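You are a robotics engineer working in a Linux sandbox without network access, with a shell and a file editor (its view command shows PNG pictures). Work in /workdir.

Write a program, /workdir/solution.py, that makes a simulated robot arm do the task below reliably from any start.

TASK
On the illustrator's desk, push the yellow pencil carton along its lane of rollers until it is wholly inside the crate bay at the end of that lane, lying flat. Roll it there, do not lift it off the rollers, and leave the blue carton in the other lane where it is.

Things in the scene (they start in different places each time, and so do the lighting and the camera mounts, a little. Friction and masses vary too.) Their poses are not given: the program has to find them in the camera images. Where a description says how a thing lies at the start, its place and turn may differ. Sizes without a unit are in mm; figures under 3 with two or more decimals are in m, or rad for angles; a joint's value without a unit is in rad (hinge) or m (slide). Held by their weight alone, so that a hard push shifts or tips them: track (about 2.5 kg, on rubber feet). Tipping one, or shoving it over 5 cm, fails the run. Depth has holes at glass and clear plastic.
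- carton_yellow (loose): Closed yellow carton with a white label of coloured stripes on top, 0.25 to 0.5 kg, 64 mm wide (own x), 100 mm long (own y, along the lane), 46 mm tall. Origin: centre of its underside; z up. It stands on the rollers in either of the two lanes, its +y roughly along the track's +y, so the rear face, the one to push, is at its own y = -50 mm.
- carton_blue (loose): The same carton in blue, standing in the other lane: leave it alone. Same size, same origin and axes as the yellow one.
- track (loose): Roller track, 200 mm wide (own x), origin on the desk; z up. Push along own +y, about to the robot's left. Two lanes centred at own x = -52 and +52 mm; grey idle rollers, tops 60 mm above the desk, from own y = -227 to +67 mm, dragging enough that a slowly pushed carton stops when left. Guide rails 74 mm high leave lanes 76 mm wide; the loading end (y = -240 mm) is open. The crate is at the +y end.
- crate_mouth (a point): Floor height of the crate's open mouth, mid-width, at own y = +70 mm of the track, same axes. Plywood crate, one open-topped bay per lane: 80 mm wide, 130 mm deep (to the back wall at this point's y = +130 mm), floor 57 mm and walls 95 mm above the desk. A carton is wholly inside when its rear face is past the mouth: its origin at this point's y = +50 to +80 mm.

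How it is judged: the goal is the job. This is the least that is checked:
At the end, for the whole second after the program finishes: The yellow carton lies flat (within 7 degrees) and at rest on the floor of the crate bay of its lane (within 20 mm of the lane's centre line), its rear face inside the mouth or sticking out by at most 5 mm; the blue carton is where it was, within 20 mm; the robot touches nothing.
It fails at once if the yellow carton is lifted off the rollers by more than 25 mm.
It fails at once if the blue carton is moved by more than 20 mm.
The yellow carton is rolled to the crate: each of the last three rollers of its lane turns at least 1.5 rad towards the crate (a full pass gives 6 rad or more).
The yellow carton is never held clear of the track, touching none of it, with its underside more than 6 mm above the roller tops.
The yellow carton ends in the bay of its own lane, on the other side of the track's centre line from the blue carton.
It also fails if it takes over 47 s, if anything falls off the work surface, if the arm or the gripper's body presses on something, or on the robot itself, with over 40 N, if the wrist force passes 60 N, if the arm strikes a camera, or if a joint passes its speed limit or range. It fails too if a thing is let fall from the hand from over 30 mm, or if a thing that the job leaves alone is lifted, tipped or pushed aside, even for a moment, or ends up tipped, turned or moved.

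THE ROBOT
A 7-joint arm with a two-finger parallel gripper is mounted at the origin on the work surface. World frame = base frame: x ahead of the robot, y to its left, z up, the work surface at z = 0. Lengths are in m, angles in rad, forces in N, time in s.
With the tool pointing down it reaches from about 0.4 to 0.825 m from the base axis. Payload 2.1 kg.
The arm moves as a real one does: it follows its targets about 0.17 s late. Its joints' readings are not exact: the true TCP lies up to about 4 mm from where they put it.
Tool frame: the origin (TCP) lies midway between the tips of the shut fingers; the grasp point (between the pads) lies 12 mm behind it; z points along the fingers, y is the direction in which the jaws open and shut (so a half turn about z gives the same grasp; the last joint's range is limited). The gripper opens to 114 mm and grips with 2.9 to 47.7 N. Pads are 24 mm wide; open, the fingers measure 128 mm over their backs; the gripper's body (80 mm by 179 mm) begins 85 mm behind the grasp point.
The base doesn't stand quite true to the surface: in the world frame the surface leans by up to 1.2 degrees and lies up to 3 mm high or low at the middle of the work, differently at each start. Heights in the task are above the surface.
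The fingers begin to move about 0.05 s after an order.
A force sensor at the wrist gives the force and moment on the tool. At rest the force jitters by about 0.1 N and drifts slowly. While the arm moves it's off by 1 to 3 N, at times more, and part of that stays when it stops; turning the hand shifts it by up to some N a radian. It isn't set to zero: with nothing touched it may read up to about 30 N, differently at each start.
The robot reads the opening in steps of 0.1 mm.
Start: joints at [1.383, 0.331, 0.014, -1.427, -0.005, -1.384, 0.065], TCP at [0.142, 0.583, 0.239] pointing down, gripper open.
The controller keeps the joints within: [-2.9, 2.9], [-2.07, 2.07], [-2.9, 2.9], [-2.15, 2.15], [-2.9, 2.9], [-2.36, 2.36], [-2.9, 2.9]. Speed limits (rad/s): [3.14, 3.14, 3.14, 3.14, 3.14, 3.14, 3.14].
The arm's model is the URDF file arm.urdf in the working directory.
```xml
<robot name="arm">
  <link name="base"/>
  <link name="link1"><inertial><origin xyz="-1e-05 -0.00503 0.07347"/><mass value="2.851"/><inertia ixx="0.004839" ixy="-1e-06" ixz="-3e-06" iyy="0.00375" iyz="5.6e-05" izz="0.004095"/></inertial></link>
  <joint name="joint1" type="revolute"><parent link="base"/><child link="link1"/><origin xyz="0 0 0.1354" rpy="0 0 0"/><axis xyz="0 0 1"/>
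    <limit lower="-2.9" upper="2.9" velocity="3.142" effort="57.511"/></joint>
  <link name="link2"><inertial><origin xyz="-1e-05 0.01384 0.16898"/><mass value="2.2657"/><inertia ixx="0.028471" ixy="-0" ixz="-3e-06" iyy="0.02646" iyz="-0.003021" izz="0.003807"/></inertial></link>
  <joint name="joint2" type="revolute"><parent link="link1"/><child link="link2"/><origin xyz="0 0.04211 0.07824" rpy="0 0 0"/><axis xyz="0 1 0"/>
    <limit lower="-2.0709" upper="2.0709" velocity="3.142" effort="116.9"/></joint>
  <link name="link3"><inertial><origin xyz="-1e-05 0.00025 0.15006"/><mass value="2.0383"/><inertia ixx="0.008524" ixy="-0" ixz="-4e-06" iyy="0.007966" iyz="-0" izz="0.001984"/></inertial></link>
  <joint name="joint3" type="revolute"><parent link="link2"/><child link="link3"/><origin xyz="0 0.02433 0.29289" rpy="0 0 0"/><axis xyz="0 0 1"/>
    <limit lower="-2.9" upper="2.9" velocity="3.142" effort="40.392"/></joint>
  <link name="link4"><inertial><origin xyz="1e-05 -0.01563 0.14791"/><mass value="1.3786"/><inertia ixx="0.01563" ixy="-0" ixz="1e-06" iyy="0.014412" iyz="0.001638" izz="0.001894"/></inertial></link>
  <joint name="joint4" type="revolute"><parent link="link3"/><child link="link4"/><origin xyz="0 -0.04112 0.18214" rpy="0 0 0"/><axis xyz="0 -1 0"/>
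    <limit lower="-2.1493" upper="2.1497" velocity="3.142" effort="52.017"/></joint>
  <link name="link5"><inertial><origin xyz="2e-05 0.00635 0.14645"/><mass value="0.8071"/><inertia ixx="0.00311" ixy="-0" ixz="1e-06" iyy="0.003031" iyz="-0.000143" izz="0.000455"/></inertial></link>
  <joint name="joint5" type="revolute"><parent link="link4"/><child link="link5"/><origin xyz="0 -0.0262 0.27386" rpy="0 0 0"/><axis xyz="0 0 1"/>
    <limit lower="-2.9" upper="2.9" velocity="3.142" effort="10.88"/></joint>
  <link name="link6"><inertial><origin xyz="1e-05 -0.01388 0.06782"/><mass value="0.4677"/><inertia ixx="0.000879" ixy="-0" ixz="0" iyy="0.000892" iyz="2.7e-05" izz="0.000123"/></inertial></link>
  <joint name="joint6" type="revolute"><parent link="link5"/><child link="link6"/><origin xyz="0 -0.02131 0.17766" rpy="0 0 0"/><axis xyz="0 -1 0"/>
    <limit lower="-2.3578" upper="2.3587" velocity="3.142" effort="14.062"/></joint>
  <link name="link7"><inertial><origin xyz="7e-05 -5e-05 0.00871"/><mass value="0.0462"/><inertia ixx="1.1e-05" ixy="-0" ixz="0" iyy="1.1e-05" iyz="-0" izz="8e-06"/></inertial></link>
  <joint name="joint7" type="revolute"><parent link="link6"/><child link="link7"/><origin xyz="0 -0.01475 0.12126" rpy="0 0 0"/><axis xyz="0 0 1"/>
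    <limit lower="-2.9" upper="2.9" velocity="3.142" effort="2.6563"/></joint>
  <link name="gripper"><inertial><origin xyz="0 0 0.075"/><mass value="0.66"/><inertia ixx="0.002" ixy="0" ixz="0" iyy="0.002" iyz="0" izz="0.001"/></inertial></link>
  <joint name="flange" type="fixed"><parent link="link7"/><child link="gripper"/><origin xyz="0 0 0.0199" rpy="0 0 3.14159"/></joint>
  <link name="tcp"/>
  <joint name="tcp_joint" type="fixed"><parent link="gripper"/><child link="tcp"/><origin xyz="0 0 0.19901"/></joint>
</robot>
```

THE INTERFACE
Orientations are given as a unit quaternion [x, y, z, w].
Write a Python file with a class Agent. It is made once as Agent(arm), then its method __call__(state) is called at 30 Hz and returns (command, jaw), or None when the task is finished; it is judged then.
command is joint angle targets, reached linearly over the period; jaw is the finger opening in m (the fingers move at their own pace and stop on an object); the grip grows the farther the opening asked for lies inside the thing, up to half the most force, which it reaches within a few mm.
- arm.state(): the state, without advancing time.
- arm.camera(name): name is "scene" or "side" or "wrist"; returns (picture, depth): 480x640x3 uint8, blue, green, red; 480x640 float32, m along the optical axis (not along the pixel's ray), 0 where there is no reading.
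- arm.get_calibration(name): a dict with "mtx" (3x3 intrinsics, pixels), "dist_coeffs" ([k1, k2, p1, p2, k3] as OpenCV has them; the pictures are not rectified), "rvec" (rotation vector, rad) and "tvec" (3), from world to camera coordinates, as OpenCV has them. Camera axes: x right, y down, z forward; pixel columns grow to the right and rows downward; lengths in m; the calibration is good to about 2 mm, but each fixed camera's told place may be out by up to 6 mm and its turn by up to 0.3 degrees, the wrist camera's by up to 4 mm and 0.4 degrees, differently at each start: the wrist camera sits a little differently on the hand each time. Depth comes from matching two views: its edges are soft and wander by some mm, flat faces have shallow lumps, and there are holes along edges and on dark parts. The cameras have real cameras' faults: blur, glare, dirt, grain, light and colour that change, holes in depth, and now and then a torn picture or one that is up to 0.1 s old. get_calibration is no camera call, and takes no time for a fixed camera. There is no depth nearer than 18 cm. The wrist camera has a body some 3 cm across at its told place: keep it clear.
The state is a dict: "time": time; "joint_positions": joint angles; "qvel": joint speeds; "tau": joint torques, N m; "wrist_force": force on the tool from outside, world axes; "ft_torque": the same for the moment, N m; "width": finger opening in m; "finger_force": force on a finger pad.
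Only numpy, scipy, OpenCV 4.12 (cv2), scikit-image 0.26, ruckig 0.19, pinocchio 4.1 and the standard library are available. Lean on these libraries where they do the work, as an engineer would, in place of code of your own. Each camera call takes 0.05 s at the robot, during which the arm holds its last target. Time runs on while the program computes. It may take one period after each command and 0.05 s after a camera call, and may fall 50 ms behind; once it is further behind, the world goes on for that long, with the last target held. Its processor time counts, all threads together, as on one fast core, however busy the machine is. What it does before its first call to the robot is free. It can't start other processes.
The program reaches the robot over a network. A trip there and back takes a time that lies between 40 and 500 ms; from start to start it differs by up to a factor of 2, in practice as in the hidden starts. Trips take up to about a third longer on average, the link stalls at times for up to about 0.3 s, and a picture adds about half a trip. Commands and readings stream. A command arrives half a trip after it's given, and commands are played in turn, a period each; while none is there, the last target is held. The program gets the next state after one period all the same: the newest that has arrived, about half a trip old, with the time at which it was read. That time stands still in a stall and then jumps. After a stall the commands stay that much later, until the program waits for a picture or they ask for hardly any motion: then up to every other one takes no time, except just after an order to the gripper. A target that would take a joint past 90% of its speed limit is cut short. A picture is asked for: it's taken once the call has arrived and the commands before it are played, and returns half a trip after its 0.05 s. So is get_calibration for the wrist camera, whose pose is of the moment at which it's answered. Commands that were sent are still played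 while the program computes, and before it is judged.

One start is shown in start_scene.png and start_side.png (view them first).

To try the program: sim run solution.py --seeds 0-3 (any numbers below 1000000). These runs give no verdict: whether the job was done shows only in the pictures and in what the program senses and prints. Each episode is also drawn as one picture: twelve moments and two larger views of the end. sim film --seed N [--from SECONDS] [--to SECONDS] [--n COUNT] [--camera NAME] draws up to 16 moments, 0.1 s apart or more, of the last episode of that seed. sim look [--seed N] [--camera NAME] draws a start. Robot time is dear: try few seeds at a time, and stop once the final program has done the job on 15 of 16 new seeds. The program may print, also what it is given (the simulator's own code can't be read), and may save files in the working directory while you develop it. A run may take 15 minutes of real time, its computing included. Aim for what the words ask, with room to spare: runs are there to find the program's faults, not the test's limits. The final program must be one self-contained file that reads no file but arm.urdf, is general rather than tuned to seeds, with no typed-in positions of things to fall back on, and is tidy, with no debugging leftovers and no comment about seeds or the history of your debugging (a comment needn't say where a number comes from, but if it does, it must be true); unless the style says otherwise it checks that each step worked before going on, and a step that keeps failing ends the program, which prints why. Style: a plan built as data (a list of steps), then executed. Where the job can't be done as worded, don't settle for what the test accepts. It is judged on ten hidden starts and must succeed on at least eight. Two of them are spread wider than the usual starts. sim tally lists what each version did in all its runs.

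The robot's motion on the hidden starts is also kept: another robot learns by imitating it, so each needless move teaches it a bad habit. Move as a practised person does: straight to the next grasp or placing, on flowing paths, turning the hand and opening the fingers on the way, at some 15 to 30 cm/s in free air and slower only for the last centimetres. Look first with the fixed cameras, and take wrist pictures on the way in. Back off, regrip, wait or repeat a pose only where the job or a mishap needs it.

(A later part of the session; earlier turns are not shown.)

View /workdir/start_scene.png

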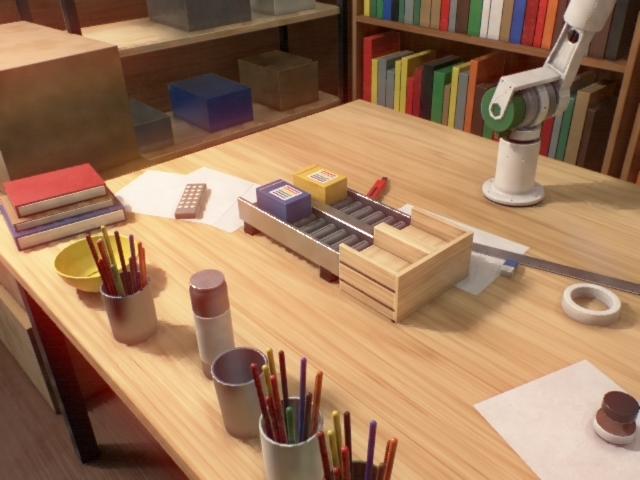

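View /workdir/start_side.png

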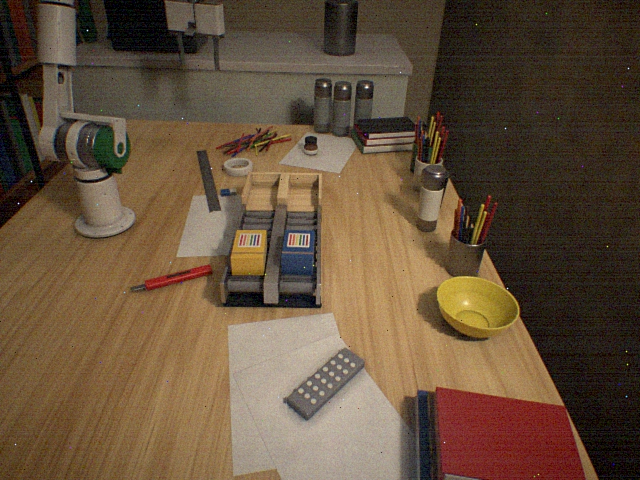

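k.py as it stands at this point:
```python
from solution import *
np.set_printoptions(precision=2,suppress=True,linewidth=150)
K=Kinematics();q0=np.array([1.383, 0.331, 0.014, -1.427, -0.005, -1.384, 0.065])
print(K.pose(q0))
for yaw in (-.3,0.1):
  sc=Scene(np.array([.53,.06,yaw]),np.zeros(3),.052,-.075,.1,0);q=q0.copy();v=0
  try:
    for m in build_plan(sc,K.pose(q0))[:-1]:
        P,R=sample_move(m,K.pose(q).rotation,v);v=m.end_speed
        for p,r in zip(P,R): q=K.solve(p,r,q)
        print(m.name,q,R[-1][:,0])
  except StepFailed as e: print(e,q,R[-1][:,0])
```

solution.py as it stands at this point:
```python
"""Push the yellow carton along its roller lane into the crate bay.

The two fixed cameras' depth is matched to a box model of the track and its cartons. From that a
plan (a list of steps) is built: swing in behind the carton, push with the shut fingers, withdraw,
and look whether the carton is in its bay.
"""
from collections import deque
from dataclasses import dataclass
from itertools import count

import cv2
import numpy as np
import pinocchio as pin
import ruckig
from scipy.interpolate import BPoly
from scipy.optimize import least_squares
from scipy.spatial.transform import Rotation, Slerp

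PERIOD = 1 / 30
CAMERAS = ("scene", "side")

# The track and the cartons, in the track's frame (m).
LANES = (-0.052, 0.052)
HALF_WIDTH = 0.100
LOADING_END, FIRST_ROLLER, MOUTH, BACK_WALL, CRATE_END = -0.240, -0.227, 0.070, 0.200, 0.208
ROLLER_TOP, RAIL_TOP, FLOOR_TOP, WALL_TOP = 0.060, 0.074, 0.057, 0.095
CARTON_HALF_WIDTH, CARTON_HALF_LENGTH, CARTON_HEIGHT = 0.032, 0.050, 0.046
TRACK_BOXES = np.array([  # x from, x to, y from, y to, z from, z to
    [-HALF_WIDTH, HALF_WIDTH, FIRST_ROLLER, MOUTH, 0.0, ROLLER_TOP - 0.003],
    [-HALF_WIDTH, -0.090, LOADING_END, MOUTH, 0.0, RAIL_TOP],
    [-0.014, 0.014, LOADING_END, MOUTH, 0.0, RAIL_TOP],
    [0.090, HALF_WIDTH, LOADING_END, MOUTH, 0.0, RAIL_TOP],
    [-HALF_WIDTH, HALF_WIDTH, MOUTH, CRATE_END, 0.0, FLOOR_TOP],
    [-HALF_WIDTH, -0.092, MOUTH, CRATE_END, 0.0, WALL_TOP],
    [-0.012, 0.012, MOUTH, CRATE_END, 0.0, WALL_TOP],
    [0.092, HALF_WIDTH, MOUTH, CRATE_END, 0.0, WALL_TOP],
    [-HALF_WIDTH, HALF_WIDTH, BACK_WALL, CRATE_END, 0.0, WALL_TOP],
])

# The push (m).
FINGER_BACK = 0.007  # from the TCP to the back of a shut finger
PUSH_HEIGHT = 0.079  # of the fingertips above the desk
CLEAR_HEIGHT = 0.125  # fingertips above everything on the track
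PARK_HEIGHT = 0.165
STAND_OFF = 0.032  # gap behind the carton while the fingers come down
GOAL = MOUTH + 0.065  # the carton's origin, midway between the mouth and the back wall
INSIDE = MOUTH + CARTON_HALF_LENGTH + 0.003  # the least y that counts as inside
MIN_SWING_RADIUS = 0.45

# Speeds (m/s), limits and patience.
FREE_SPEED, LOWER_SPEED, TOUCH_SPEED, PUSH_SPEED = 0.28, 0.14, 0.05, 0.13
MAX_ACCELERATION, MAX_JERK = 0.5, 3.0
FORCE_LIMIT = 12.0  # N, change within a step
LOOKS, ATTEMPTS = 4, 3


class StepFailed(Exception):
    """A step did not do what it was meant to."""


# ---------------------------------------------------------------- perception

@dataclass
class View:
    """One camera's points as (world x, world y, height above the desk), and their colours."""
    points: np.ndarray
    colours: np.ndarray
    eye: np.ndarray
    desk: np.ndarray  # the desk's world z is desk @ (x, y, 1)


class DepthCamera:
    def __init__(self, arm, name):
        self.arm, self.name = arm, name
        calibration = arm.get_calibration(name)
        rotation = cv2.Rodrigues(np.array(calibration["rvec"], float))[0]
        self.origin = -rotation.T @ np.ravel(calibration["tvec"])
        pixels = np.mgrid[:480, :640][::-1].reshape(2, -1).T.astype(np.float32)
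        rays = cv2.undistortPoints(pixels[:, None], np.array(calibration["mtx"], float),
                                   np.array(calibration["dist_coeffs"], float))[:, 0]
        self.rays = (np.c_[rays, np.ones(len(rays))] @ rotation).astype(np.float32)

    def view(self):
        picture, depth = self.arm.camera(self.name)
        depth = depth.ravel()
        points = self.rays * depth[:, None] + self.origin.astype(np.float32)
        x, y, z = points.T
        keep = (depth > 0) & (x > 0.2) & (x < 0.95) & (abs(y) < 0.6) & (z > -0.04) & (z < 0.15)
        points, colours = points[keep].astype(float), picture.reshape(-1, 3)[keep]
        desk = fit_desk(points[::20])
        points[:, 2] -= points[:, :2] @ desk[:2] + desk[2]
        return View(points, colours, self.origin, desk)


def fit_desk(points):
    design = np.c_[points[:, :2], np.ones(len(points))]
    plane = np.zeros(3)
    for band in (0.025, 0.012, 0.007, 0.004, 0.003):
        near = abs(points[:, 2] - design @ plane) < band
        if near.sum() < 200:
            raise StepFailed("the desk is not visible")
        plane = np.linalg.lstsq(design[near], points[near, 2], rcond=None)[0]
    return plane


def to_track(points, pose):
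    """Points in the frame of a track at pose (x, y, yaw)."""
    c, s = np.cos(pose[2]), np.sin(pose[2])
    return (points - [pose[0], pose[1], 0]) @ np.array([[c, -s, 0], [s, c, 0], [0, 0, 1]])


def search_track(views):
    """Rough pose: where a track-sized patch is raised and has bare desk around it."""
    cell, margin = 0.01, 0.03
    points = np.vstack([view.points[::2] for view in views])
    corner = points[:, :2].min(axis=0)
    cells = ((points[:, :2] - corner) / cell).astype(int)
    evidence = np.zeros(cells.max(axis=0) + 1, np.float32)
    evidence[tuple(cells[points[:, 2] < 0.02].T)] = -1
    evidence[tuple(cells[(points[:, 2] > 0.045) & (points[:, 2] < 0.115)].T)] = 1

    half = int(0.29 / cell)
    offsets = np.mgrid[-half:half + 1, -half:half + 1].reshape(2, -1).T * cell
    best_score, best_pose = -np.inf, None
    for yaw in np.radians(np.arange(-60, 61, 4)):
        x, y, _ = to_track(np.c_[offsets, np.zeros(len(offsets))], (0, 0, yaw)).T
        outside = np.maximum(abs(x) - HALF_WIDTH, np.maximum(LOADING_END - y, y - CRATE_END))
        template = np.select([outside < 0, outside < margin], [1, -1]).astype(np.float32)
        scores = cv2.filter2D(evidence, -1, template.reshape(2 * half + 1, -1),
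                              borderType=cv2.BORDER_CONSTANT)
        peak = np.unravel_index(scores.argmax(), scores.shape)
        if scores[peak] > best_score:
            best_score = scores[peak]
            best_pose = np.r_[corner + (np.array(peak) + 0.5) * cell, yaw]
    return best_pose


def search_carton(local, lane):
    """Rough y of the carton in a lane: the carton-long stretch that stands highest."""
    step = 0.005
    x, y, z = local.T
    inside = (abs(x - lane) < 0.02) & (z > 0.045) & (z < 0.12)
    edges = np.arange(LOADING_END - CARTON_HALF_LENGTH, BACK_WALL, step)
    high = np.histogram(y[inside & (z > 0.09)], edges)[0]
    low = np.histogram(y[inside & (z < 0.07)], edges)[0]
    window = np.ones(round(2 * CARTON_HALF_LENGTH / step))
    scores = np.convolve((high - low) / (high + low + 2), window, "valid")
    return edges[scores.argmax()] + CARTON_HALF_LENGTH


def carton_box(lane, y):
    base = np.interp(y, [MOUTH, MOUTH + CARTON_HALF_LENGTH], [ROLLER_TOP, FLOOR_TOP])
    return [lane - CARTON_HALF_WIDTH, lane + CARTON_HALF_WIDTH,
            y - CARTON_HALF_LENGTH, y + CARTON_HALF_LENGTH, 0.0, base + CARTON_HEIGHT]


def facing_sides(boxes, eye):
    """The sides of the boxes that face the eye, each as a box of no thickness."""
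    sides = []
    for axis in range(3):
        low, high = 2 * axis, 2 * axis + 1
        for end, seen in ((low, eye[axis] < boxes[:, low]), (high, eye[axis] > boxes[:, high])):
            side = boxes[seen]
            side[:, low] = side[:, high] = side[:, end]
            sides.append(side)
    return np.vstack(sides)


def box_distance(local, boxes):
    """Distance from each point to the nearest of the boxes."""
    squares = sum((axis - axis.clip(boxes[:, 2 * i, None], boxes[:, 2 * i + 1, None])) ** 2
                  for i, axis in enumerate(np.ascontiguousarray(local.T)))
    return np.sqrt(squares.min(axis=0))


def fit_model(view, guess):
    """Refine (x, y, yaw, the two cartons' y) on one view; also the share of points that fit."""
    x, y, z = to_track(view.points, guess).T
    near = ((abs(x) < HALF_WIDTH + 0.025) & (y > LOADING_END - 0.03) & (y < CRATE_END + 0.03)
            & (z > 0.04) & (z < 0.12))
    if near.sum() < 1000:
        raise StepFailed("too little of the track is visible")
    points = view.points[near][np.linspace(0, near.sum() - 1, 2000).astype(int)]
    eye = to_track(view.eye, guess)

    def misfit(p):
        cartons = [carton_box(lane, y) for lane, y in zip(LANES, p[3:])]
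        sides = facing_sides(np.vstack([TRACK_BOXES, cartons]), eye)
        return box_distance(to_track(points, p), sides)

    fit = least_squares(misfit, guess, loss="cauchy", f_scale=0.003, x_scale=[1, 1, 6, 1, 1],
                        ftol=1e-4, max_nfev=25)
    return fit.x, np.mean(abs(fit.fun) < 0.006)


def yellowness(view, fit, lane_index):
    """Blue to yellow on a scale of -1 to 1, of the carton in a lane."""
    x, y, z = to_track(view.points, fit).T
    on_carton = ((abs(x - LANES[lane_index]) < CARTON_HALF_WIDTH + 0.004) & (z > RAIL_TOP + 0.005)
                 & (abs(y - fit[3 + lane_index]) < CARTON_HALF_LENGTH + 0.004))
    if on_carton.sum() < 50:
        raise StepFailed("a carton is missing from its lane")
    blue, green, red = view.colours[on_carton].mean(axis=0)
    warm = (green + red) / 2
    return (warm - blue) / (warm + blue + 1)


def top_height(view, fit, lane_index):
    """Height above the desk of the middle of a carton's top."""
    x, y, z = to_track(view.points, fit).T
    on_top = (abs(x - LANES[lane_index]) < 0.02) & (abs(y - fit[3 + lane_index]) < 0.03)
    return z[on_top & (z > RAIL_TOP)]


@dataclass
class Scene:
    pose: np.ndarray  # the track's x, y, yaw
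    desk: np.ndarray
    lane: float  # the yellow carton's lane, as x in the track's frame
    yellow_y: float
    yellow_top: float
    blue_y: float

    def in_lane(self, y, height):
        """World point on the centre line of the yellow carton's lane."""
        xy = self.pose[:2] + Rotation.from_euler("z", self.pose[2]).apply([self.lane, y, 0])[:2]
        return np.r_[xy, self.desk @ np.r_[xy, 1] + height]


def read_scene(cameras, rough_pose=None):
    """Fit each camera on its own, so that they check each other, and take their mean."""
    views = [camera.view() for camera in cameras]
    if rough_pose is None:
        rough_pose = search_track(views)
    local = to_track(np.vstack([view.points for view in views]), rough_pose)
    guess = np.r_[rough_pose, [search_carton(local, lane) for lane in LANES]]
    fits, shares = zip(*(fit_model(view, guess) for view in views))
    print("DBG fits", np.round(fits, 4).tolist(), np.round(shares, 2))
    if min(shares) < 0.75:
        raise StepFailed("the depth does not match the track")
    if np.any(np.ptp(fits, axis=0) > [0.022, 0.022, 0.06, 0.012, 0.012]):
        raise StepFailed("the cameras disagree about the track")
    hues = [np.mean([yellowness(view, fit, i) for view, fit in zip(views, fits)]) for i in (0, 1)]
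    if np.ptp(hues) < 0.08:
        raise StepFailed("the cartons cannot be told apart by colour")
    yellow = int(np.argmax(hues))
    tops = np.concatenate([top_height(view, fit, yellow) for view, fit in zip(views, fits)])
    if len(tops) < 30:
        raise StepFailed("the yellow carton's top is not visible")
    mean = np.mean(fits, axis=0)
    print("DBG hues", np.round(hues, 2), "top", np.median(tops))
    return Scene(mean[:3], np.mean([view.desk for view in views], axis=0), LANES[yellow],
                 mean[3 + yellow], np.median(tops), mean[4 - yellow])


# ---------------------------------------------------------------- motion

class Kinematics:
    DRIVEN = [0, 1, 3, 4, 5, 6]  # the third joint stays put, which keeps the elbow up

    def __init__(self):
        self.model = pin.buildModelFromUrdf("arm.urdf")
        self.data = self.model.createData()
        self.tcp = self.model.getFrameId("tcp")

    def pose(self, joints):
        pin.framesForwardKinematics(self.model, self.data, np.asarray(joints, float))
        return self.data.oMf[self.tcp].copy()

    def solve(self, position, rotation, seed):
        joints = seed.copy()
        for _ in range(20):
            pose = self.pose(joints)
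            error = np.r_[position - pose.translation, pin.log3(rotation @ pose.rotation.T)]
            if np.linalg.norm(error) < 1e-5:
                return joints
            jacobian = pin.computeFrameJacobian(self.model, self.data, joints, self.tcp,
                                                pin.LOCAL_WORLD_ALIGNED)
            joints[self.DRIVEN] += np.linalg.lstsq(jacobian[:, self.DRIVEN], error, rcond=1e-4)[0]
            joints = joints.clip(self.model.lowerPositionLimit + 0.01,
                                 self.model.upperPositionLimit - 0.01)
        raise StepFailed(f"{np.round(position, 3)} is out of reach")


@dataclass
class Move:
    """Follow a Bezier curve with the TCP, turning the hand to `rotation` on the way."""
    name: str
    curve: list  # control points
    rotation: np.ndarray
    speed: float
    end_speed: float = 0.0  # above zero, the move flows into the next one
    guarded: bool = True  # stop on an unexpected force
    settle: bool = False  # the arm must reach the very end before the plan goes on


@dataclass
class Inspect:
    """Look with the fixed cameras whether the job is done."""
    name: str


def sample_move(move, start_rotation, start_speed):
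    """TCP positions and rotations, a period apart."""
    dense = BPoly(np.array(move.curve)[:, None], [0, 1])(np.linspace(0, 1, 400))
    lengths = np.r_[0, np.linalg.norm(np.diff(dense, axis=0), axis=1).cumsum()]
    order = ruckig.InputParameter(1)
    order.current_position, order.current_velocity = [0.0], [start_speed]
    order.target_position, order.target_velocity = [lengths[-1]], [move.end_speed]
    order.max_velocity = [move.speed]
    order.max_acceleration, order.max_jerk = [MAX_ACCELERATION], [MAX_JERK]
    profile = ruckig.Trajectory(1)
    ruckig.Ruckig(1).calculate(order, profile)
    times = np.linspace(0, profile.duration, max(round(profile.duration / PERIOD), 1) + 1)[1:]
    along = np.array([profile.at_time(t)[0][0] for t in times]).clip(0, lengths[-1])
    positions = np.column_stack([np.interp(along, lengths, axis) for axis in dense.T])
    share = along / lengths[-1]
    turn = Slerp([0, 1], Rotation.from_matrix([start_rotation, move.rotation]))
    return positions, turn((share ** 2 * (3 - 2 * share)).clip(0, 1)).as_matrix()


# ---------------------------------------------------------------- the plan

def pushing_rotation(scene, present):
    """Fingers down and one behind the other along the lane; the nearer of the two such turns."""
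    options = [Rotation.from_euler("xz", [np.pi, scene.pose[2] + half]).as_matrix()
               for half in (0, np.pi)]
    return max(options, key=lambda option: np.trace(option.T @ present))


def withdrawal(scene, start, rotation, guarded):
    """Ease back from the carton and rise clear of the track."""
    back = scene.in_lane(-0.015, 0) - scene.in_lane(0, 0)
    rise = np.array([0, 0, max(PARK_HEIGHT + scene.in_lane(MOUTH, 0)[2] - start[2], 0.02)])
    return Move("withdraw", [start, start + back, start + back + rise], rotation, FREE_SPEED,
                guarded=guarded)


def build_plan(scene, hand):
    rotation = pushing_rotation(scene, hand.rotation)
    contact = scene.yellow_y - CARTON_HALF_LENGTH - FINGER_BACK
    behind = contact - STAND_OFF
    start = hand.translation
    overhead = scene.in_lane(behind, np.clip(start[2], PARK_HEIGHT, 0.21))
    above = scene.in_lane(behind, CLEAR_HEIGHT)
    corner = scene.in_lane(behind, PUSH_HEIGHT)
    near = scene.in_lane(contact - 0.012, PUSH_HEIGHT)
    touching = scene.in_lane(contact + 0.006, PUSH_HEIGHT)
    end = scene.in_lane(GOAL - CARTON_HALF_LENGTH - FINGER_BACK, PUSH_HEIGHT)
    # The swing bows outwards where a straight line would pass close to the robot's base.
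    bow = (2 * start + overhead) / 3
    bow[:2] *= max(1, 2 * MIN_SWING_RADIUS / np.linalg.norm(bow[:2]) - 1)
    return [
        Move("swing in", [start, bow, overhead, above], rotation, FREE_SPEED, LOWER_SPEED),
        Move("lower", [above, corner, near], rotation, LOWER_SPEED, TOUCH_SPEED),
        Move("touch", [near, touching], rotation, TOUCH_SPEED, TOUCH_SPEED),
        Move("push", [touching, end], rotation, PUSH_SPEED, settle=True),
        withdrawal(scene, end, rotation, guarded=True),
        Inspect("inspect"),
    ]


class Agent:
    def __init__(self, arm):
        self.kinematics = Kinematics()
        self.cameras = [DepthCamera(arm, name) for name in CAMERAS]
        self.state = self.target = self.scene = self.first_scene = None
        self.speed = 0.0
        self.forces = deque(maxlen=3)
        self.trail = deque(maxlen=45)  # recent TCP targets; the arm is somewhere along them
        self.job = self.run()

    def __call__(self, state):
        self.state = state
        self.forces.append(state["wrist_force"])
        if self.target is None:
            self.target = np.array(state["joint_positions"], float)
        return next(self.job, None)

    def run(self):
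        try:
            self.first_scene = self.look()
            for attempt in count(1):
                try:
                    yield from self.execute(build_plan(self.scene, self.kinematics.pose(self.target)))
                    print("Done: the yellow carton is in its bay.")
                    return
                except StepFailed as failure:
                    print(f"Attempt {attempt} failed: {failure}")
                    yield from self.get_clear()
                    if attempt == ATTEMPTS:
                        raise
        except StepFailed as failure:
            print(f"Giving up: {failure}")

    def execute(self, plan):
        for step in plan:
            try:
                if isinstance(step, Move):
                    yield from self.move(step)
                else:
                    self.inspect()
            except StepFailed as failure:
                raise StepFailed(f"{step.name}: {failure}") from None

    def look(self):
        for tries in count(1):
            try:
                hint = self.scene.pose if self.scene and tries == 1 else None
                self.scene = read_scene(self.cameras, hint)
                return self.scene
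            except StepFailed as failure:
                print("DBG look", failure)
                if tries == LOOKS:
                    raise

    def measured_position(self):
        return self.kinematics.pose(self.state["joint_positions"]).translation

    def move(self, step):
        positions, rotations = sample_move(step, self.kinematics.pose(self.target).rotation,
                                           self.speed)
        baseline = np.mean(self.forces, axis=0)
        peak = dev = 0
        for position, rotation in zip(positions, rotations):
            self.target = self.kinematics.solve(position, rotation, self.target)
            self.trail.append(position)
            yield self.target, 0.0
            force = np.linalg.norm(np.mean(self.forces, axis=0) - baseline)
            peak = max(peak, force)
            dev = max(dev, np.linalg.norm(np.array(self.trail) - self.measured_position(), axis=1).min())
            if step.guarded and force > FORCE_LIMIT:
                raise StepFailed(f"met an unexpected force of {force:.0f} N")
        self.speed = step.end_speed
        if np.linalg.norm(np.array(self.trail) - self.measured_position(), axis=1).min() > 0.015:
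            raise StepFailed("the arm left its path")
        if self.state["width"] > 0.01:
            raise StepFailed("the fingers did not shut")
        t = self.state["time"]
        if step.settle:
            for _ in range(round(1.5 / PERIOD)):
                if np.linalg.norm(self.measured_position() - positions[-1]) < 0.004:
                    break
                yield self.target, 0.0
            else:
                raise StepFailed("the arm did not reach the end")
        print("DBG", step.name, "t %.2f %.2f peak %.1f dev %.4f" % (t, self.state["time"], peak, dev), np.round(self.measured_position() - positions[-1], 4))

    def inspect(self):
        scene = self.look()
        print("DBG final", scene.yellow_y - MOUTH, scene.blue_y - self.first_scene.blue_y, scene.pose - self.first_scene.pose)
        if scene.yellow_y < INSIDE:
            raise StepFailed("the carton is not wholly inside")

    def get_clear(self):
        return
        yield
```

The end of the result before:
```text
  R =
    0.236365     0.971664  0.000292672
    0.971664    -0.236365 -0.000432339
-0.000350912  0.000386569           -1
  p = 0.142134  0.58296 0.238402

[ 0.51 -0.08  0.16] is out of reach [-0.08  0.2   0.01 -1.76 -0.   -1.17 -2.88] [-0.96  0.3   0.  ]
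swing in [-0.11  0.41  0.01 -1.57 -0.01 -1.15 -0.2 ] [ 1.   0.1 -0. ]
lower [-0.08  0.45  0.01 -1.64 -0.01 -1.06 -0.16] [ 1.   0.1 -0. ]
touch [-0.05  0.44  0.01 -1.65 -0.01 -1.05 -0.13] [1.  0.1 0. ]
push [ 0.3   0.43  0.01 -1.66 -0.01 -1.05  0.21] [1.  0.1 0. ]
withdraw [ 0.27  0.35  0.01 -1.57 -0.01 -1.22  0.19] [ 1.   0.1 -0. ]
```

```bash
cd /workdir; python - <<'E'
s=open('solution.py').read()
s=s[:s.index('@dataclass\nclass Move:')]+'''@dataclass
class Move:
    """Follow a Bezier curve with the TCP, turning the hand to `rotation` on the way."""
    name: str
    curve: list  # control points
    rotation: np.ndarray
    speed: float
    end_speed: float = 0.0  # above zero, the move flows into the next one
    force_limit: float = CONTACT_FORCE_LIMIT
    settle: bool = False  # the arm must reach the very end before the plan goes on


@dataclass
class Inspect:
    """Look with the fixed cameras where the cartons are now."""
    name: str


def sample_move(move, start_rotation, start_speed):
    """TCP positions and rotations, a period apart."""
    dense = BPoly(np.array(move.curve)[:, None], [0, 1])(np.linspace(0, 1, 400))
    lengths = np.r_[0, np.linalg.norm(np.diff(dense, axis=0), axis=1).cumsum()]
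    order = ruckig.InputParameter(1)
    order.current_position, order.current_velocity = [0.0], [start_speed]
    order.target_position, order.target_velocity = [lengths[-1]], [move.end_speed]
    order.max_velocity = [move.speed]
    order.max_acceleration, order.max_jerk = [MAX_ACCELERATION], [MAX_JERK]
    profile = ruckig.Trajectory(1)
    ruckig.Ruckig(1).calculate(order, profile)
    times = np.linspace(0, profile.duration, max(round(profile.duration / PERIOD), 1) + 1)[1:]
    along = np.array([profile.at_time(t)[0][0] for t in times]).clip(0, lengths[-1])
    positions = np.column_stack([np.interp(along, lengths, axis) for axis in dense.T])
    share = along / lengths[-1]
    turn = Slerp([0, 1], Rotation.from_matrix([start_rotation, move.rotation]))
    return positions, turn((share ** 2 * (3 - 2 * share)).clip(0, 1)).as_matrix()


def joint_paths(plan, kinematics, joints):
    """Each step's joint targets, worked out beforehand so that no move runs out of reach."""
    paths, speed = [], 0.0
    for step in plan:
        paths.append([])
        if isinstance(step, Move):
            for position, rotation in zip(*sample_move(step, kinematics.pose(joints).rotation, speed)):
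                joints = kinematics.solve(position, rotation, joints)
                paths[-1].append(joints)
            speed = step.end_speed
    return paths


# ---------------------------------------------------------------- plans

def withdrawal(scene, start, rotation, force_limit):
    """Ease back from the carton and rise clear of the track."""
    back = start + scene.in_lane(-0.015, 0) - scene.in_lane(0, 0)
    parked = np.r_[back[:2], max(scene.in_lane(MOUTH, PARK_HEIGHT)[2], back[2] + 0.02)]
    return Move("withdraw", [start, back, parked], rotation, FREE_SPEED, force_limit=force_limit)


def push_plan(scene, hand, goal):
    """From the hand's pose, push the yellow carton's origin to y = goal in its lane."""
    # Fingers down, one behind the other along the lane, the wrist camera away from the base.
    rotation = Rotation.from_euler("xz", [np.pi, scene.pose[2]]).as_matrix()
    contact = scene.yellow_y - CARTON_HALF_LENGTH - FINGER_BACK
    behind = contact - STAND_OFF
    start = hand.translation
    overhead = scene.in_lane(behind, np.clip(start[2], PARK_HEIGHT, SWING_HEIGHT))
    above = scene.in_lane(behind, CLEAR_HEIGHT)
    corner = scene.in_lane(behind, PUSH_HEIGHT)
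    near = scene.in_lane(contact - 0.012, PUSH_HEIGHT)
    touching = scene.in_lane(contact + 0.004, PUSH_HEIGHT)
    end = scene.in_lane(goal - CARTON_HALF_LENGTH - FINGER_BACK, PUSH_HEIGHT)
    # The swing bows outwards where a straight line would pass close to the robot's base.
    bow = (2 * start + overhead) / 3
    bow[:2] *= max(1, 2 * MIN_SWING_RADIUS / np.linalg.norm(bow[:2]) - 1)
    return [
        Move("swing in", [start, bow, overhead, above], rotation, FREE_SPEED, LOWER_SPEED,
             force_limit=SWING_FORCE_LIMIT),
        Move("lower", [above, corner, near], rotation, LOWER_SPEED, TOUCH_SPEED),
        Move("touch", [near, touching], rotation, TOUCH_SPEED, TOUCH_SPEED),
        Move("push", [touching, end], rotation, PUSH_SPEED, settle=True),
        withdrawal(scene, end, rotation, CONTACT_FORCE_LIMIT),
        Inspect("inspect"),
    ]


def recovery_plan(scene, hand):
    """After a move broke off. Letting go of a contact changes the force, so that is no fault."""
    return [withdrawal(scene, hand.translation, hand.rotation, np.inf), Inspect("inspect")]


# ---------------------------------------------------------------- execution

class Agent:
    def __init__(self, arm):
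        self.kinematics = Kinematics()
        self.cameras = [DepthCamera(arm, name) for name in CAMERAS]
        self.state = self.target = self.scene = self.first_scene = None
        self.forces = deque(maxlen=3)
        self.trail = deque(maxlen=60)  # recent TCP targets; the lagging arm is somewhere along them
        self.job = self.run()

    def __call__(self, state):
        self.state = state
        self.forces.append(state["wrist_force"])
        if self.target is None:
            self.target = np.array(state["joint_positions"], float)
        return next(self.job, None)

    def run(self):
        try:
            self.look()
            self.first_scene = self.scene
            goal = GOAL
            for _ in range(ATTEMPTS):
                try:
                    yield from self.execute(push_plan(self.scene, self.target_pose(), goal))
                    # Should a whole push leave the carton short, the next one goes that much farther.
                    goal = GOAL + np.clip(goal - self.scene.yellow_y, 0, 0.02)
                except MoveFailed as failure:
                    print(f"Backing off: {failure}")
                    self.target = np.array(self.state["joint_positions"], float)
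                    yield from self.execute(recovery_plan(self.scene, self.target_pose()))
                depth = 1000 * (self.scene.yellow_y - CARTON_HALF_LENGTH - MOUTH)
                if self.scene.yellow_y >= INSIDE:
                    print(f"Done: the yellow carton's rear face is {depth:.0f} mm inside its bay.")
                    return
                print(f"Not inside yet: the rear face is at {depth:.0f} mm from the mouth.")
            raise StepFailed(f"the carton is not in its bay after {ATTEMPTS} attempts")
        except StepFailed as failure:
            print(f"Giving up: {failure}")

    def execute(self, plan):
        for step, path in zip(plan, joint_paths(plan, self.kinematics, self.target)):
            if isinstance(step, Move):
                yield from self.move(step, path)
            else:
                self.inspect()

    def target_pose(self):
        return self.kinematics.pose(self.target)

    def distance_to(self, places):
        """From the measured TCP to the nearest of the places."""
        tcp = self.kinematics.pose(self.state["joint_positions"]).translation
        return np.linalg.norm(np.array(places) - tcp, axis=1).min()

    def move(self, step, path):
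        baseline = np.mean(self.forces, axis=0)
        peak = 0  # DBG
        for joints in path:
            self.target = joints
            self.trail.append(self.target_pose().translation)
            yield joints, SHUT
            force = np.linalg.norm(np.mean(self.forces, axis=0) - baseline)
            peak = max(peak, force)  # DBG
            if force > step.force_limit:
                raise MoveFailed(f"{step.name} met an unexpected force of {force:.0f} N")
        if self.distance_to(self.trail) > 0.015:
            raise MoveFailed(f"{step.name} left its path")
        if self.state["width"] > 0.01:
            raise MoveFailed(f"the fingers were not shut after {step.name}")
        t = self.state["time"]  # DBG
        if step.settle:
            yield from self.settle(step)
        print("DBG", step.name, "t %.2f %.2f peak %.1f dev %.4f" % (t, self.state["time"], peak, self.distance_to(self.trail)))

    def settle(self, step):
        for _ in range(round(1.5 / PERIOD)):
            if self.distance_to(step.curve[-1:]) < 0.004:
                return
            yield self.target, SHUT
        raise MoveFailed(f"{step.name} did not reach its end")

    def look(self):
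        """Update the scene, with new pictures if they make no sense."""
        rough_pose = self.scene.pose if self.scene else None
        for _ in range(LOOKS):
            try:
                self.scene = read_scene(self.cameras, rough_pose)
                return
            except StepFailed as failure:
                print(f"Looking again: {failure}")
                rough_pose = None
        raise StepFailed(f"no usable view of the track in {LOOKS} looks")

    def inspect(self):
        self.look()
        scene, first = self.scene, self.first_scene
        print("DBG final", round(scene.yellow_y - MOUTH, 4), round(scene.blue_y - first.blue_y, 4), np.round(scene.pose - first.pose, 4))
        if scene.lane != first.lane:
            raise StepFailed("the yellow carton is no longer seen in its own lane")
        if abs(scene.blue_y - first.blue_y) > 0.02:
            raise StepFailed("the blue carton has moved")
        if abs(scene.yellow_top - carton_top(scene.yellow_y)) > 0.006:
            raise StepFailed("the yellow carton does not lie flat")
'''
s=s.replace('''    """A step did not do what it was meant to."""
''','''    """A step did not do what it was meant to."""


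class MoveFailed(StepFailed):
    """A move broke off; the arm can back away and try again."""
''')
s=s.replace("FORCE_LIMIT = 12.0  # N, change within a step","CONTACT_FORCE_LIMIT, SWING_FORCE_LIMIT = 12.0, 20.0  # N, change within a step")
s=s.replace("from itertools import count\n","")
s=s.replace("PARK_HEIGHT = 0.165\n","PARK_HEIGHT, SWING_HEIGHT = 0.165, 0.21\n").replace("FINGER_BACK = 0.007","SHUT = 0.0  # the fingers' opening\nFINGER_BACK = 0.007")
s=s.replace('''def carton_box(lane, y):
    base = np.interp(y, [MOUTH, MOUTH + CARTON_HALF_LENGTH], [ROLLER_TOP, FLOOR_TOP])
''','''def carton_top(y):
    """Height of a flat carton's top: on the rollers, or on the crate's lower floor."""
    return CARTON_HEIGHT + np.interp(y, [MOUTH, MOUTH + CARTON_HALF_LENGTH], [ROLLER_TOP, FLOOR_TOP])


def carton_box(lane, y):
''').replace("0.0, base + CARTON_HEIGHT]","0.0, carton_top(y)]")
s=s.replace('''def top_height(view, fit, lane_index):
    """Height above the desk of the middle of a carton's top."""''','''def top_heights(view, fit, lane_index):
    """Heights above the desk of the points on the middle of a carton's top."""''').replace("[top_height(view","[top_heights(view")
open('solution.py','w').write(s)
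E
cat > k.py <<'E'
from solution import *
import itertools
np.set_printoptions(precision=2,suppress=True,linewidth=150)
K=Kinematics();q0=np.array([1.383, 0.331, 0.014, -1.427, -0.005, -1.384, 0.065])
n=0;worst=0
for x,y,yaw,lane,cy in itertools.product((.46,.5,.6,.7),(-.15,0,.17),(-.5,0,.5),LANES,(-.175,-.04)):
  sc=Scene(np.array([x,y,yaw]),np.zeros(3),lane,cy,.1,0);n+=1
  try:
    P=np.vstack(joint_paths(push_plan(sc,K.pose(q0),GOAL),K,q0)[:-1]);worst=max(worst,abs(np.diff(P,axis=0)).max()*30)
  except StepFailed as e: print(x,y,yaw,lane,cy,e)
print(n,worst)
E
python k.py; sim run solution.py --seeds 0,2,3,5
```

```text
0.46 -0.15 -0.5 -0.052 -0.175 [0.28 0.07 0.21] is out of reach
0.46 -0.15 0.5 -0.052 -0.175 [ 0.38 -0.11  0.08] is out of reach
0.46 -0.15 0.5 -0.052 -0.04 [ 0.38 -0.11  0.08] is out of reach
0.46 0 -0.5 -0.052 -0.175 [0.26 0.13 0.21] is out of reach
0.46 0 -0.5 -0.052 -0.04 [ 0.35 -0.09  0.13] is out of reach
0.46 0 0.5 -0.052 -0.175 [0.4  0.01 0.08] is out of reach
0.46 0 0.5 -0.052 -0.04 [0.4  0.01 0.08] is out of reach
0.46 0.17 -0.5 -0.052 -0.175 [0.25 0.17 0.2 ] is out of reach
0.46 0.17 -0.5 -0.052 -0.04 [0.35 0.08 0.13] is out of reach
0.46 0.17 -0.5 0.052 -0.175 [ 0.38 -0.08  0.09] is out of reach
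0.5 0 -0.5 -0.052 -0.175 [0.3  0.06 0.2 ] is out of reach
0.5 0.17 -0.5 -0.052 -0.175 [0.29 0.1  0.19] is out of reach
0.7 -0.15 0.5 0.052 -0.175 [ 0.83 -0.3   0.16] is out of reach
0.7 0 0.5 0.052 -0.175 [ 0.87 -0.2   0.14] is out of reach
144 1.2641641061823372
seed 0: ran (9.37 s, 0.17 s of it while the program computed)
  peaks (forces smoothed over 0.04 s; joint_speed as a share of its limit): {'wrist_N': 1.23, 'joint_speed': 0.21}
  printed:
    DBG fits [[0.5288, 0.0618, -0.3005, -0.0748, -0.0715], [0.5318, 0.0575, -0.2959, -0.0758, -0.0737]] [0.93 0.92]
    DBG hues [-0.08  0.29] top 0.10562718312048162
    DBG swing in t 3.88 3.88 peak 11.1 dev 0.0022
    DBG lower t 4.38 4.38 peak 1.4 dev 0.0022
    DBG touch t 4.72 4.72 peak 0.7 dev 0.0009
    DBG push t 6.58 6.65 peak 1.7 dev 0.0003
    DBG withdraw t 7.68 7.68 peak 1.7 dev 0.0014
    DBG fits [[0.5286, 0.0614, -0.3025, -0.0751, 0.1377], [0.5317, 0.0567, -0.2987, -0.0751, 0.1368]] [0.93 0.93]
    DBG hues [-0.07  0.3 ] top 0.10296958234141003
    DBG final 0.0672 0.0002 [-0.0001 -0.0006 -0.0024]
    Done: the yellow carton's rear face is 17 mm inside its bay.
seed 2: ran (10.14 s, 0.48 s of it while the program computed)
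  peaks (forces smoothed over 0.04 s; joint_speed as a share of its limit): {'wrist_N': 1.36, 'joint_speed': 0.22}
  printed:
    DBG fits [[0.4939, -0.019, -0.2741, -0.0939, -0.1008], [0.5, -0.0176, -0.2576, -0.0937, -0.101]] [0.93 0.93]
    DBG hues [-0.04  0.29] top 0.1059179819933137
    DBG swing in t 4.46 4.46 peak 3.4 dev 0.0037
    DBG lower t 4.96 4.96 peak 1.4 dev 0.0016
    DBG touch t 5.29 5.29 peak 0.8 dev 0.0007
    DBG push t 7.39 7.46 peak 1.3 dev 0.0005
    DBG withdraw t 8.49 8.49 peak 1.3 dev 0.0014
    DBG fits [[0.4935, -0.0193, -0.2705, -0.0938, 0.1445], [0.4997, -0.0176, -0.2518, -0.0931, 0.1435]] [0.93 0.93]
    DBG hues [-0.04  0.31] top 0.10412445695120312
    DBG final 0.074 0.0004 [-0.0004 -0.0002  0.0047]
    Done: the yellow carton's rear face is 24 mm inside its bay.
seed 3: ran (10.41 s, 0.26 s of it while the program computed)
  peaks (forces smoothed over 0.04 s; joint_speed as a share of its limit): {'wrist_N': 1.28, 'joint_speed': 0.22}
  printed:
    DBG fits [[0.508, 0.0252, -0.0596, -0.121, -0.1531], [0.5091, 0.0266, -0.0543, -0.1207, -0.1532]] [0.93 0.93]
    DBG hues [-0.03  0.35] top 0.10683542332191115
    DBG swing in t 4.32 4.32 peak 2.6 dev 0.0035
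    DBG lower t 4.82 4.82 peak 1.0 dev 0.0022
    DBG touch t 5.15 5.15 peak 0.8 dev 0.0012
    DBG push t 7.65 7.72 peak 1.3 dev 0.0005
    DBG withdraw t 8.75 8.75 peak 1.3 dev 0.0010
    DBG fits [[0.508, 0.0256, -0.061, -0.122, 0.1401], [0.5098, 0.0271, -0.0587, -0.1224, 0.1412]] [0.95 0.95]
    DBG hues [-0.03  0.35] top 0.10240770910954514
    DBG final 0.0706 -0.0013 [ 0.0004  0.0004 -0.0029]
    Done: the yellow carton's rear face is 21 mm inside its bay.
seed 5: ran (10.08 s, 0.33 s of it while the program computed)
  peaks (forces smoothed over 0.04 s; joint_speed as a share of its limit): {'wrist_N': 1.56, 'joint_speed': 0.21}
  printed:
    DBG fits [[0.6418, 0.0423, -0.1874, -0.1291, -0.0657], [0.6379, 0.048, -0.1879, -0.13, -0.0649]] [0.94 0.93]
    DBG hues [ 0.16 -0.06] top 0.1056076450872161
    DBG swing in t 4.20 4.20 peak 4.7 dev 0.0030
    DBG lower t 4.70 4.70 peak 1.1 dev 0.0019
    DBG touch t 5.03 5.03 peak 0.9 dev 0.0010
    DBG push t 7.37 7.40 peak 1.6 dev 0.0010
    DBG withdraw t 8.43 8.43 peak 1.1 dev 0.0015
    DBG fits [[0.6421, 0.0421, -0.1812, 0.1414, -0.0667], [0.6384, 0.0483, -0.1829, 0.139, -0.0657]] [0.94 0.95]
    DBG hues [ 0.24 -0.06] top 0.10388701256060429
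    DBG final 0.0702 -0.0009 [0.0004 0.0001 0.0056]
    Done: the yellow carton's rear face is 20 mm inside its bay.
seed 0 drawn, picture: /workdir/pics/film_12_0.png
seed 2 drawn, picture: /workdir/pics/film_12_2.png
seed 3 drawn, picture: /workdir/pics/film_12_3.png
seed 5 drawn, picture: /workdir/pics/film_12_5.png
4 run
```

```bash
cd /workdir; sim film --seed 2 --from 4.4 --to 8.2 --n 12 --camera wrist
```

```text
picture: /workdir/pics/part_0_2.png
```

View /workdir/pics/part_0_2.png

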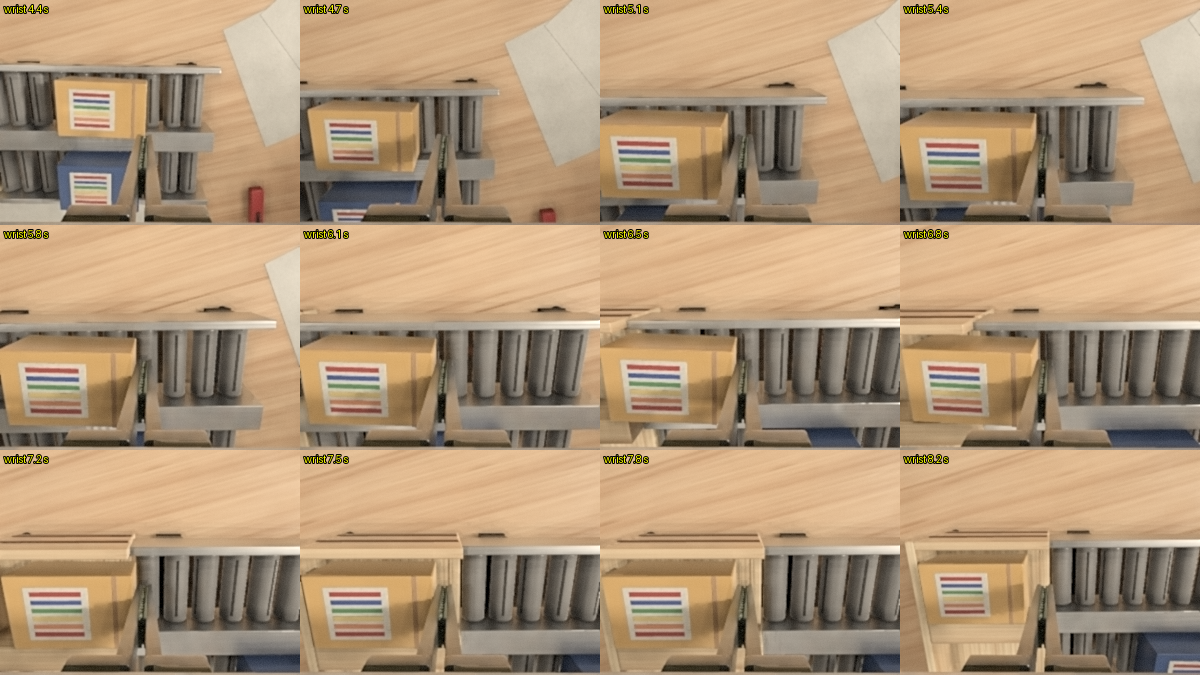

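```bash
cd /workdir; python - <<'E'
s=open('solution.py').read()
def rep(a,b):
    global s
    assert s.count(a)==1,a
    s=s.replace(a,b)
rep("FINGER_BACK = 0.007  # from the TCP to the back of a shut finger","FINGER_BACK = 0.011  # from the TCP to the face of a carton that the shut fingers push")
rep("CONTACT_FORCE_LIMIT, SWING_FORCE_LIMIT = 12.0, 20.0  # N, change within a step","FORCE_LIMIT, FORCE_WINDOW = 12.0, 0.6  # a change (N) within this time (s) is a knock, not drift")
rep("MIN_SWING_RADIUS = 0.45\n","MIN_SWING_RADIUS = 0.45\nLEANS = np.radians([0, 8, -8, 16, -16, 24])  # of the hand about the lane, for more reach\n")
rep("    force_limit: float = CONTACT_FORCE_LIMIT\n","    guarded: bool = True  # break off at a knock\n")
rep("def withdrawal(scene, start, rotation, force_limit):","def withdrawal(scene, start, rotation, guarded):")
rep("force_limit=force_limit)","guarded=guarded)")
rep(''',
             force_limit=SWING_FORCE_LIMIT),''','),')
rep("withdrawal(scene, end, rotation, CONTACT_FORCE_LIMIT)","withdrawal(scene, end, rotation, guarded=True)")
rep("hand.rotation, np.inf)","hand.rotation, guarded=False)")
rep("def push_plan(scene, hand, goal):","def push_plan(scene, hand, goal, lean):")
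rep('from_euler("xz", [np.pi, scene.pose[2]])','from_euler("xyz", [np.pi, lean, scene.pose[2]])')
rep('''def recovery_plan''','''def reachable_push_plan(scene, kinematics, joints, goal):
    """The push with the most upright hand that reaches all of it."""
    for lean in LEANS:
        plan = push_plan(scene, kinematics.pose(joints), goal, lean)
        try:
            joint_paths(plan, kinematics, joints)
        except StepFailed:
            continue
        print("DBG lean", lean)
        return plan
    raise StepFailed("the yellow carton's lane is out of reach")


def recovery_plan''')
rep('''                    yield from self.execute(push_plan(self.scene, self.target_pose(), goal))
''','''                    yield from self.execute(plan)
''')
rep('''            for _ in range(ATTEMPTS):
''','''            for _ in range(ATTEMPTS):
                plan = reachable_push_plan(self.scene, self.kinematics, self.target, goal)
''')
rep("deque(maxlen=3)","deque(maxlen=round(FORCE_WINDOW / PERIOD))")
rep("        baseline = np.mean(self.forces, axis=0)\n","")
rep('''            force = np.linalg.norm(np.mean(self.forces, axis=0) - baseline)
''','''            forces = np.array(self.forces)
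            force = np.linalg.norm(forces[-3:].mean(axis=0) - forces[:3].mean(axis=0))
''')
rep("if force > step.force_limit:","if step.guarded and force > FORCE_LIMIT:")
rep('''            joints = joints.clip(self.model.lowerPositionLimit + 0.01,
                                 self.model.upperPositionLimit - 0.01)
''','''            joints = joints.clip(self.lower, self.upper)
''')
rep('''getFrameId("tcp")
''','''getFrameId("tcp")
        self.lower = self.model.lowerPositionLimit + 0.05
        self.upper = self.model.upperPositionLimit - 0.05
        self.upper[3] = -0.4  # never straighten the elbow
''')
open('solution.py','w').write(s)
E
cat > k.py <<'E'
from solution import *
import itertools,io,contextlib,collections
K=Kinematics();q0=np.array([1.383, 0.331, 0.014, -1.427, -0.005, -1.384, 0.065])
n=0;worst=0;L=collections.Counter()
for x,y,yaw,lane,cy in itertools.product((.46,.5,.6,.7),(-.15,0,.17),(-.5,0,.5),LANES,(-.175,-.04)):
  sc=Scene(np.array([x,y,yaw]),np.zeros(3),lane,cy,.1,0);n+=1
  try:
    b=io.StringIO()
    with contextlib.redirect_stdout(b): pl=reachable_push_plan(sc,K,q0,GOAL)
    L[b.getvalue()[9:14]]+=1
    P=np.vstack(joint_paths(pl,K,q0)[:-1]);worst=max(worst,abs(np.diff(P,axis=0)).max()*30)
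  except StepFailed as e: print(x,y,yaw,lane,cy,e)
print(n,worst,L)
E
python k.py
# fault-injection variants: forced lean; a short push; a push into the back wall
sed 's/np.radians(\[0, 8, -8, 16, -16, 24\])/np.radians([24])/' solution.py > t_lean.py
sed 's/^            goal = GOAL$/            goal = GOAL - 0.025/' solution.py > t_short.py
sed 's/^            goal = GOAL$/            goal = GOAL + 0.035/' solution.py > t_wall.py
sim run t_lean.py --seeds 4; sim run t_short.py --seeds 6; sim run t_wall.py --seeds 7
```

```text
0.7 -0.15 0.5 0.052 -0.175 the yellow carton's lane is out of reach
144 1.0478243257573916 Counter({'0.0\n': 118, '0.139': 16, '0.279': 5, '-0.13': 3, '0.418': 1})
seed 4: ran (10.08 s, 0.57 s of it while the program computed)
  peaks (forces smoothed over 0.04 s; joint_speed as a share of its limit): {'wrist_N': 1.43, 'joint_speed': 0.22}
  printed:
    DBG fits [[0.5087, 0.1121, -0.2632, -0.128, -0.11], [0.5076, 0.1114, -0.265, -0.1276, -0.1132]] [0.93 0.92]
    DBG hues [-0.02  0.35] top 0.10639500595195853
    DBG lean 0.4188790204786391
    DBG swing in t 3.92 3.92 peak 3.2 dev 0.0017
    DBG lower t 4.42 4.42 peak 1.4 dev 0.0014
    DBG touch t 4.76 4.76 peak 1.2 dev 0.0009
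    DBG push t 6.92 6.96 peak 1.4 dev 0.0009
    DBG withdraw t 7.99 7.99 peak 1.3 dev 0.0012
    DBG fits [[0.5083, 0.1124, -0.2648, -0.1031, 0.1341], [0.5056, 0.1109, -0.2673, -0.1243, 0.1347]] [0.93 0.94]
    Looking again: the cameras disagree about the track
    DBG fits [[0.5082, 0.1128, -0.2669, -0.1301, 0.1342], [0.5065, 0.1132, -0.2678, -0.1283, 0.1326]] [0.93 0.93]
    DBG hues [-0.07  0.36] top 0.1031742699058947
    DBG final 0.0634 -0.0014 [-0.0008  0.0013 -0.0033]
    Done: the yellow carton's rear face is 13 mm inside its bay.
seed 4 drawn, picture: /workdir/pics/film_13_4.png
1 run
seed 6: ran (12.98 s, 0.39 s of it while the program computed)
  peaks (forces smoothed over 0.04 s; joint_speed as a share of its limit): {'wrist_N': 1.48, 'joint_speed': 0.25}
  printed:
    DBG fits [[0.4943, 0.0437, -0.1401, -0.1019, -0.155], [0.4917, 0.0487, -0.1427, -0.1009, -0.1507]] [0.93 0.91]
    DBG hues [ 0.32 -0.03] top 0.10771026789679383
    DBG lean 0.0
    DBG swing in t 4.00 4.00 peak 2.9 dev 0.0047
    DBG lower t 4.50 4.50 peak 1.3 dev 0.0026
    DBG touch t 4.83 4.83 peak 0.8 dev 0.0014
    DBG push t 6.73 6.80 peak 1.7 dev 0.0009
    DBG withdraw t 7.83 7.83 peak 1.5 dev 0.0009
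    DBG fits [[0.4942, 0.0436, -0.1437, 0.112, -0.1539], [0.4928, 0.0502, -0.1438, 0.1137, -0.1532]] [0.95 0.93]
    DBG hues [ 0.33 -0.03] top 0.10371767727878979
    DBG final 0.0428 -0.0007 [ 0.0005  0.0007 -0.0024]
    Not inside yet: the rear face is at -7 mm from the mouth.
    DBG lean 0.0
    DBG swing in t 8.86 8.86 peak 0.8 dev 0.0041
    DBG lower t 9.36 9.36 peak 1.0 dev 0.0018
    DBG touch t 9.69 9.69 peak 1.6 dev 0.0019
    DBG push t 10.12 10.22 peak 1.3 dev 0.0004
    DBG withdraw t 11.26 11.26 peak 1.0 dev 0.0010
    DBG fits [[0.4944, 0.0441, -0.1432, 0.1395, -0.1545], [0.4926, 0.0498, -0.144, 0.1392, -0.153]] [0.94 0.93]
    DBG hues [ 0.32 -0.04] top 0.10303927288120926
    DBG final 0.0693 -0.0009 [ 0.0005  0.0008 -0.0022]
    Done: the yellow carton's rear face is 19 mm inside its bay.
seed 6 drawn, picture: /workdir/pics/film_14_6.png
1 run
seed 7: ran (11.57 s, 0.23 s of it while the program computed)
  peaks (forces smoothed over 0.04 s; joint_speed as a share of its limit): {'wrist_N': 16.06, 'joint_speed': 0.23}
  printed:
    DBG fits [[0.4543, 0.0666, -0.212, -0.0774, -0.1196], [0.4542, 0.0674, -0.2109, -0.0789, -0.1197]] [0.93 0.93]
    DBG hues [-0.08  0.27] top 0.10672203083838779
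    DBG lean 0.0
    DBG swing in t 3.89 3.89 peak 2.7 dev 0.0027
    DBG lower t 4.39 4.39 peak 2.9 dev 0.0024
    DBG touch t 4.72 4.72 peak 1.7 dev 0.0010
    Backing off: push did not reach its end
    DBG withdraw t 9.76 9.76 peak 16.9 dev 0.0036
    DBG fits [[0.4542, 0.0661, -0.2127, -0.0756, 0.1515], [0.4542, 0.0686, -0.2037, -0.0797, 0.1477]] [0.93 0.94]
    DBG hues [-0.1   0.27] top 0.10267395149011638
    DBG final 0.0796 0.0005 [-0.0001  0.0004  0.0033]
    Done: the yellow carton's rear face is 30 mm inside its bay.
seed 7 drawn, picture: /workdir/pics/film_15_7.png
1 run
```

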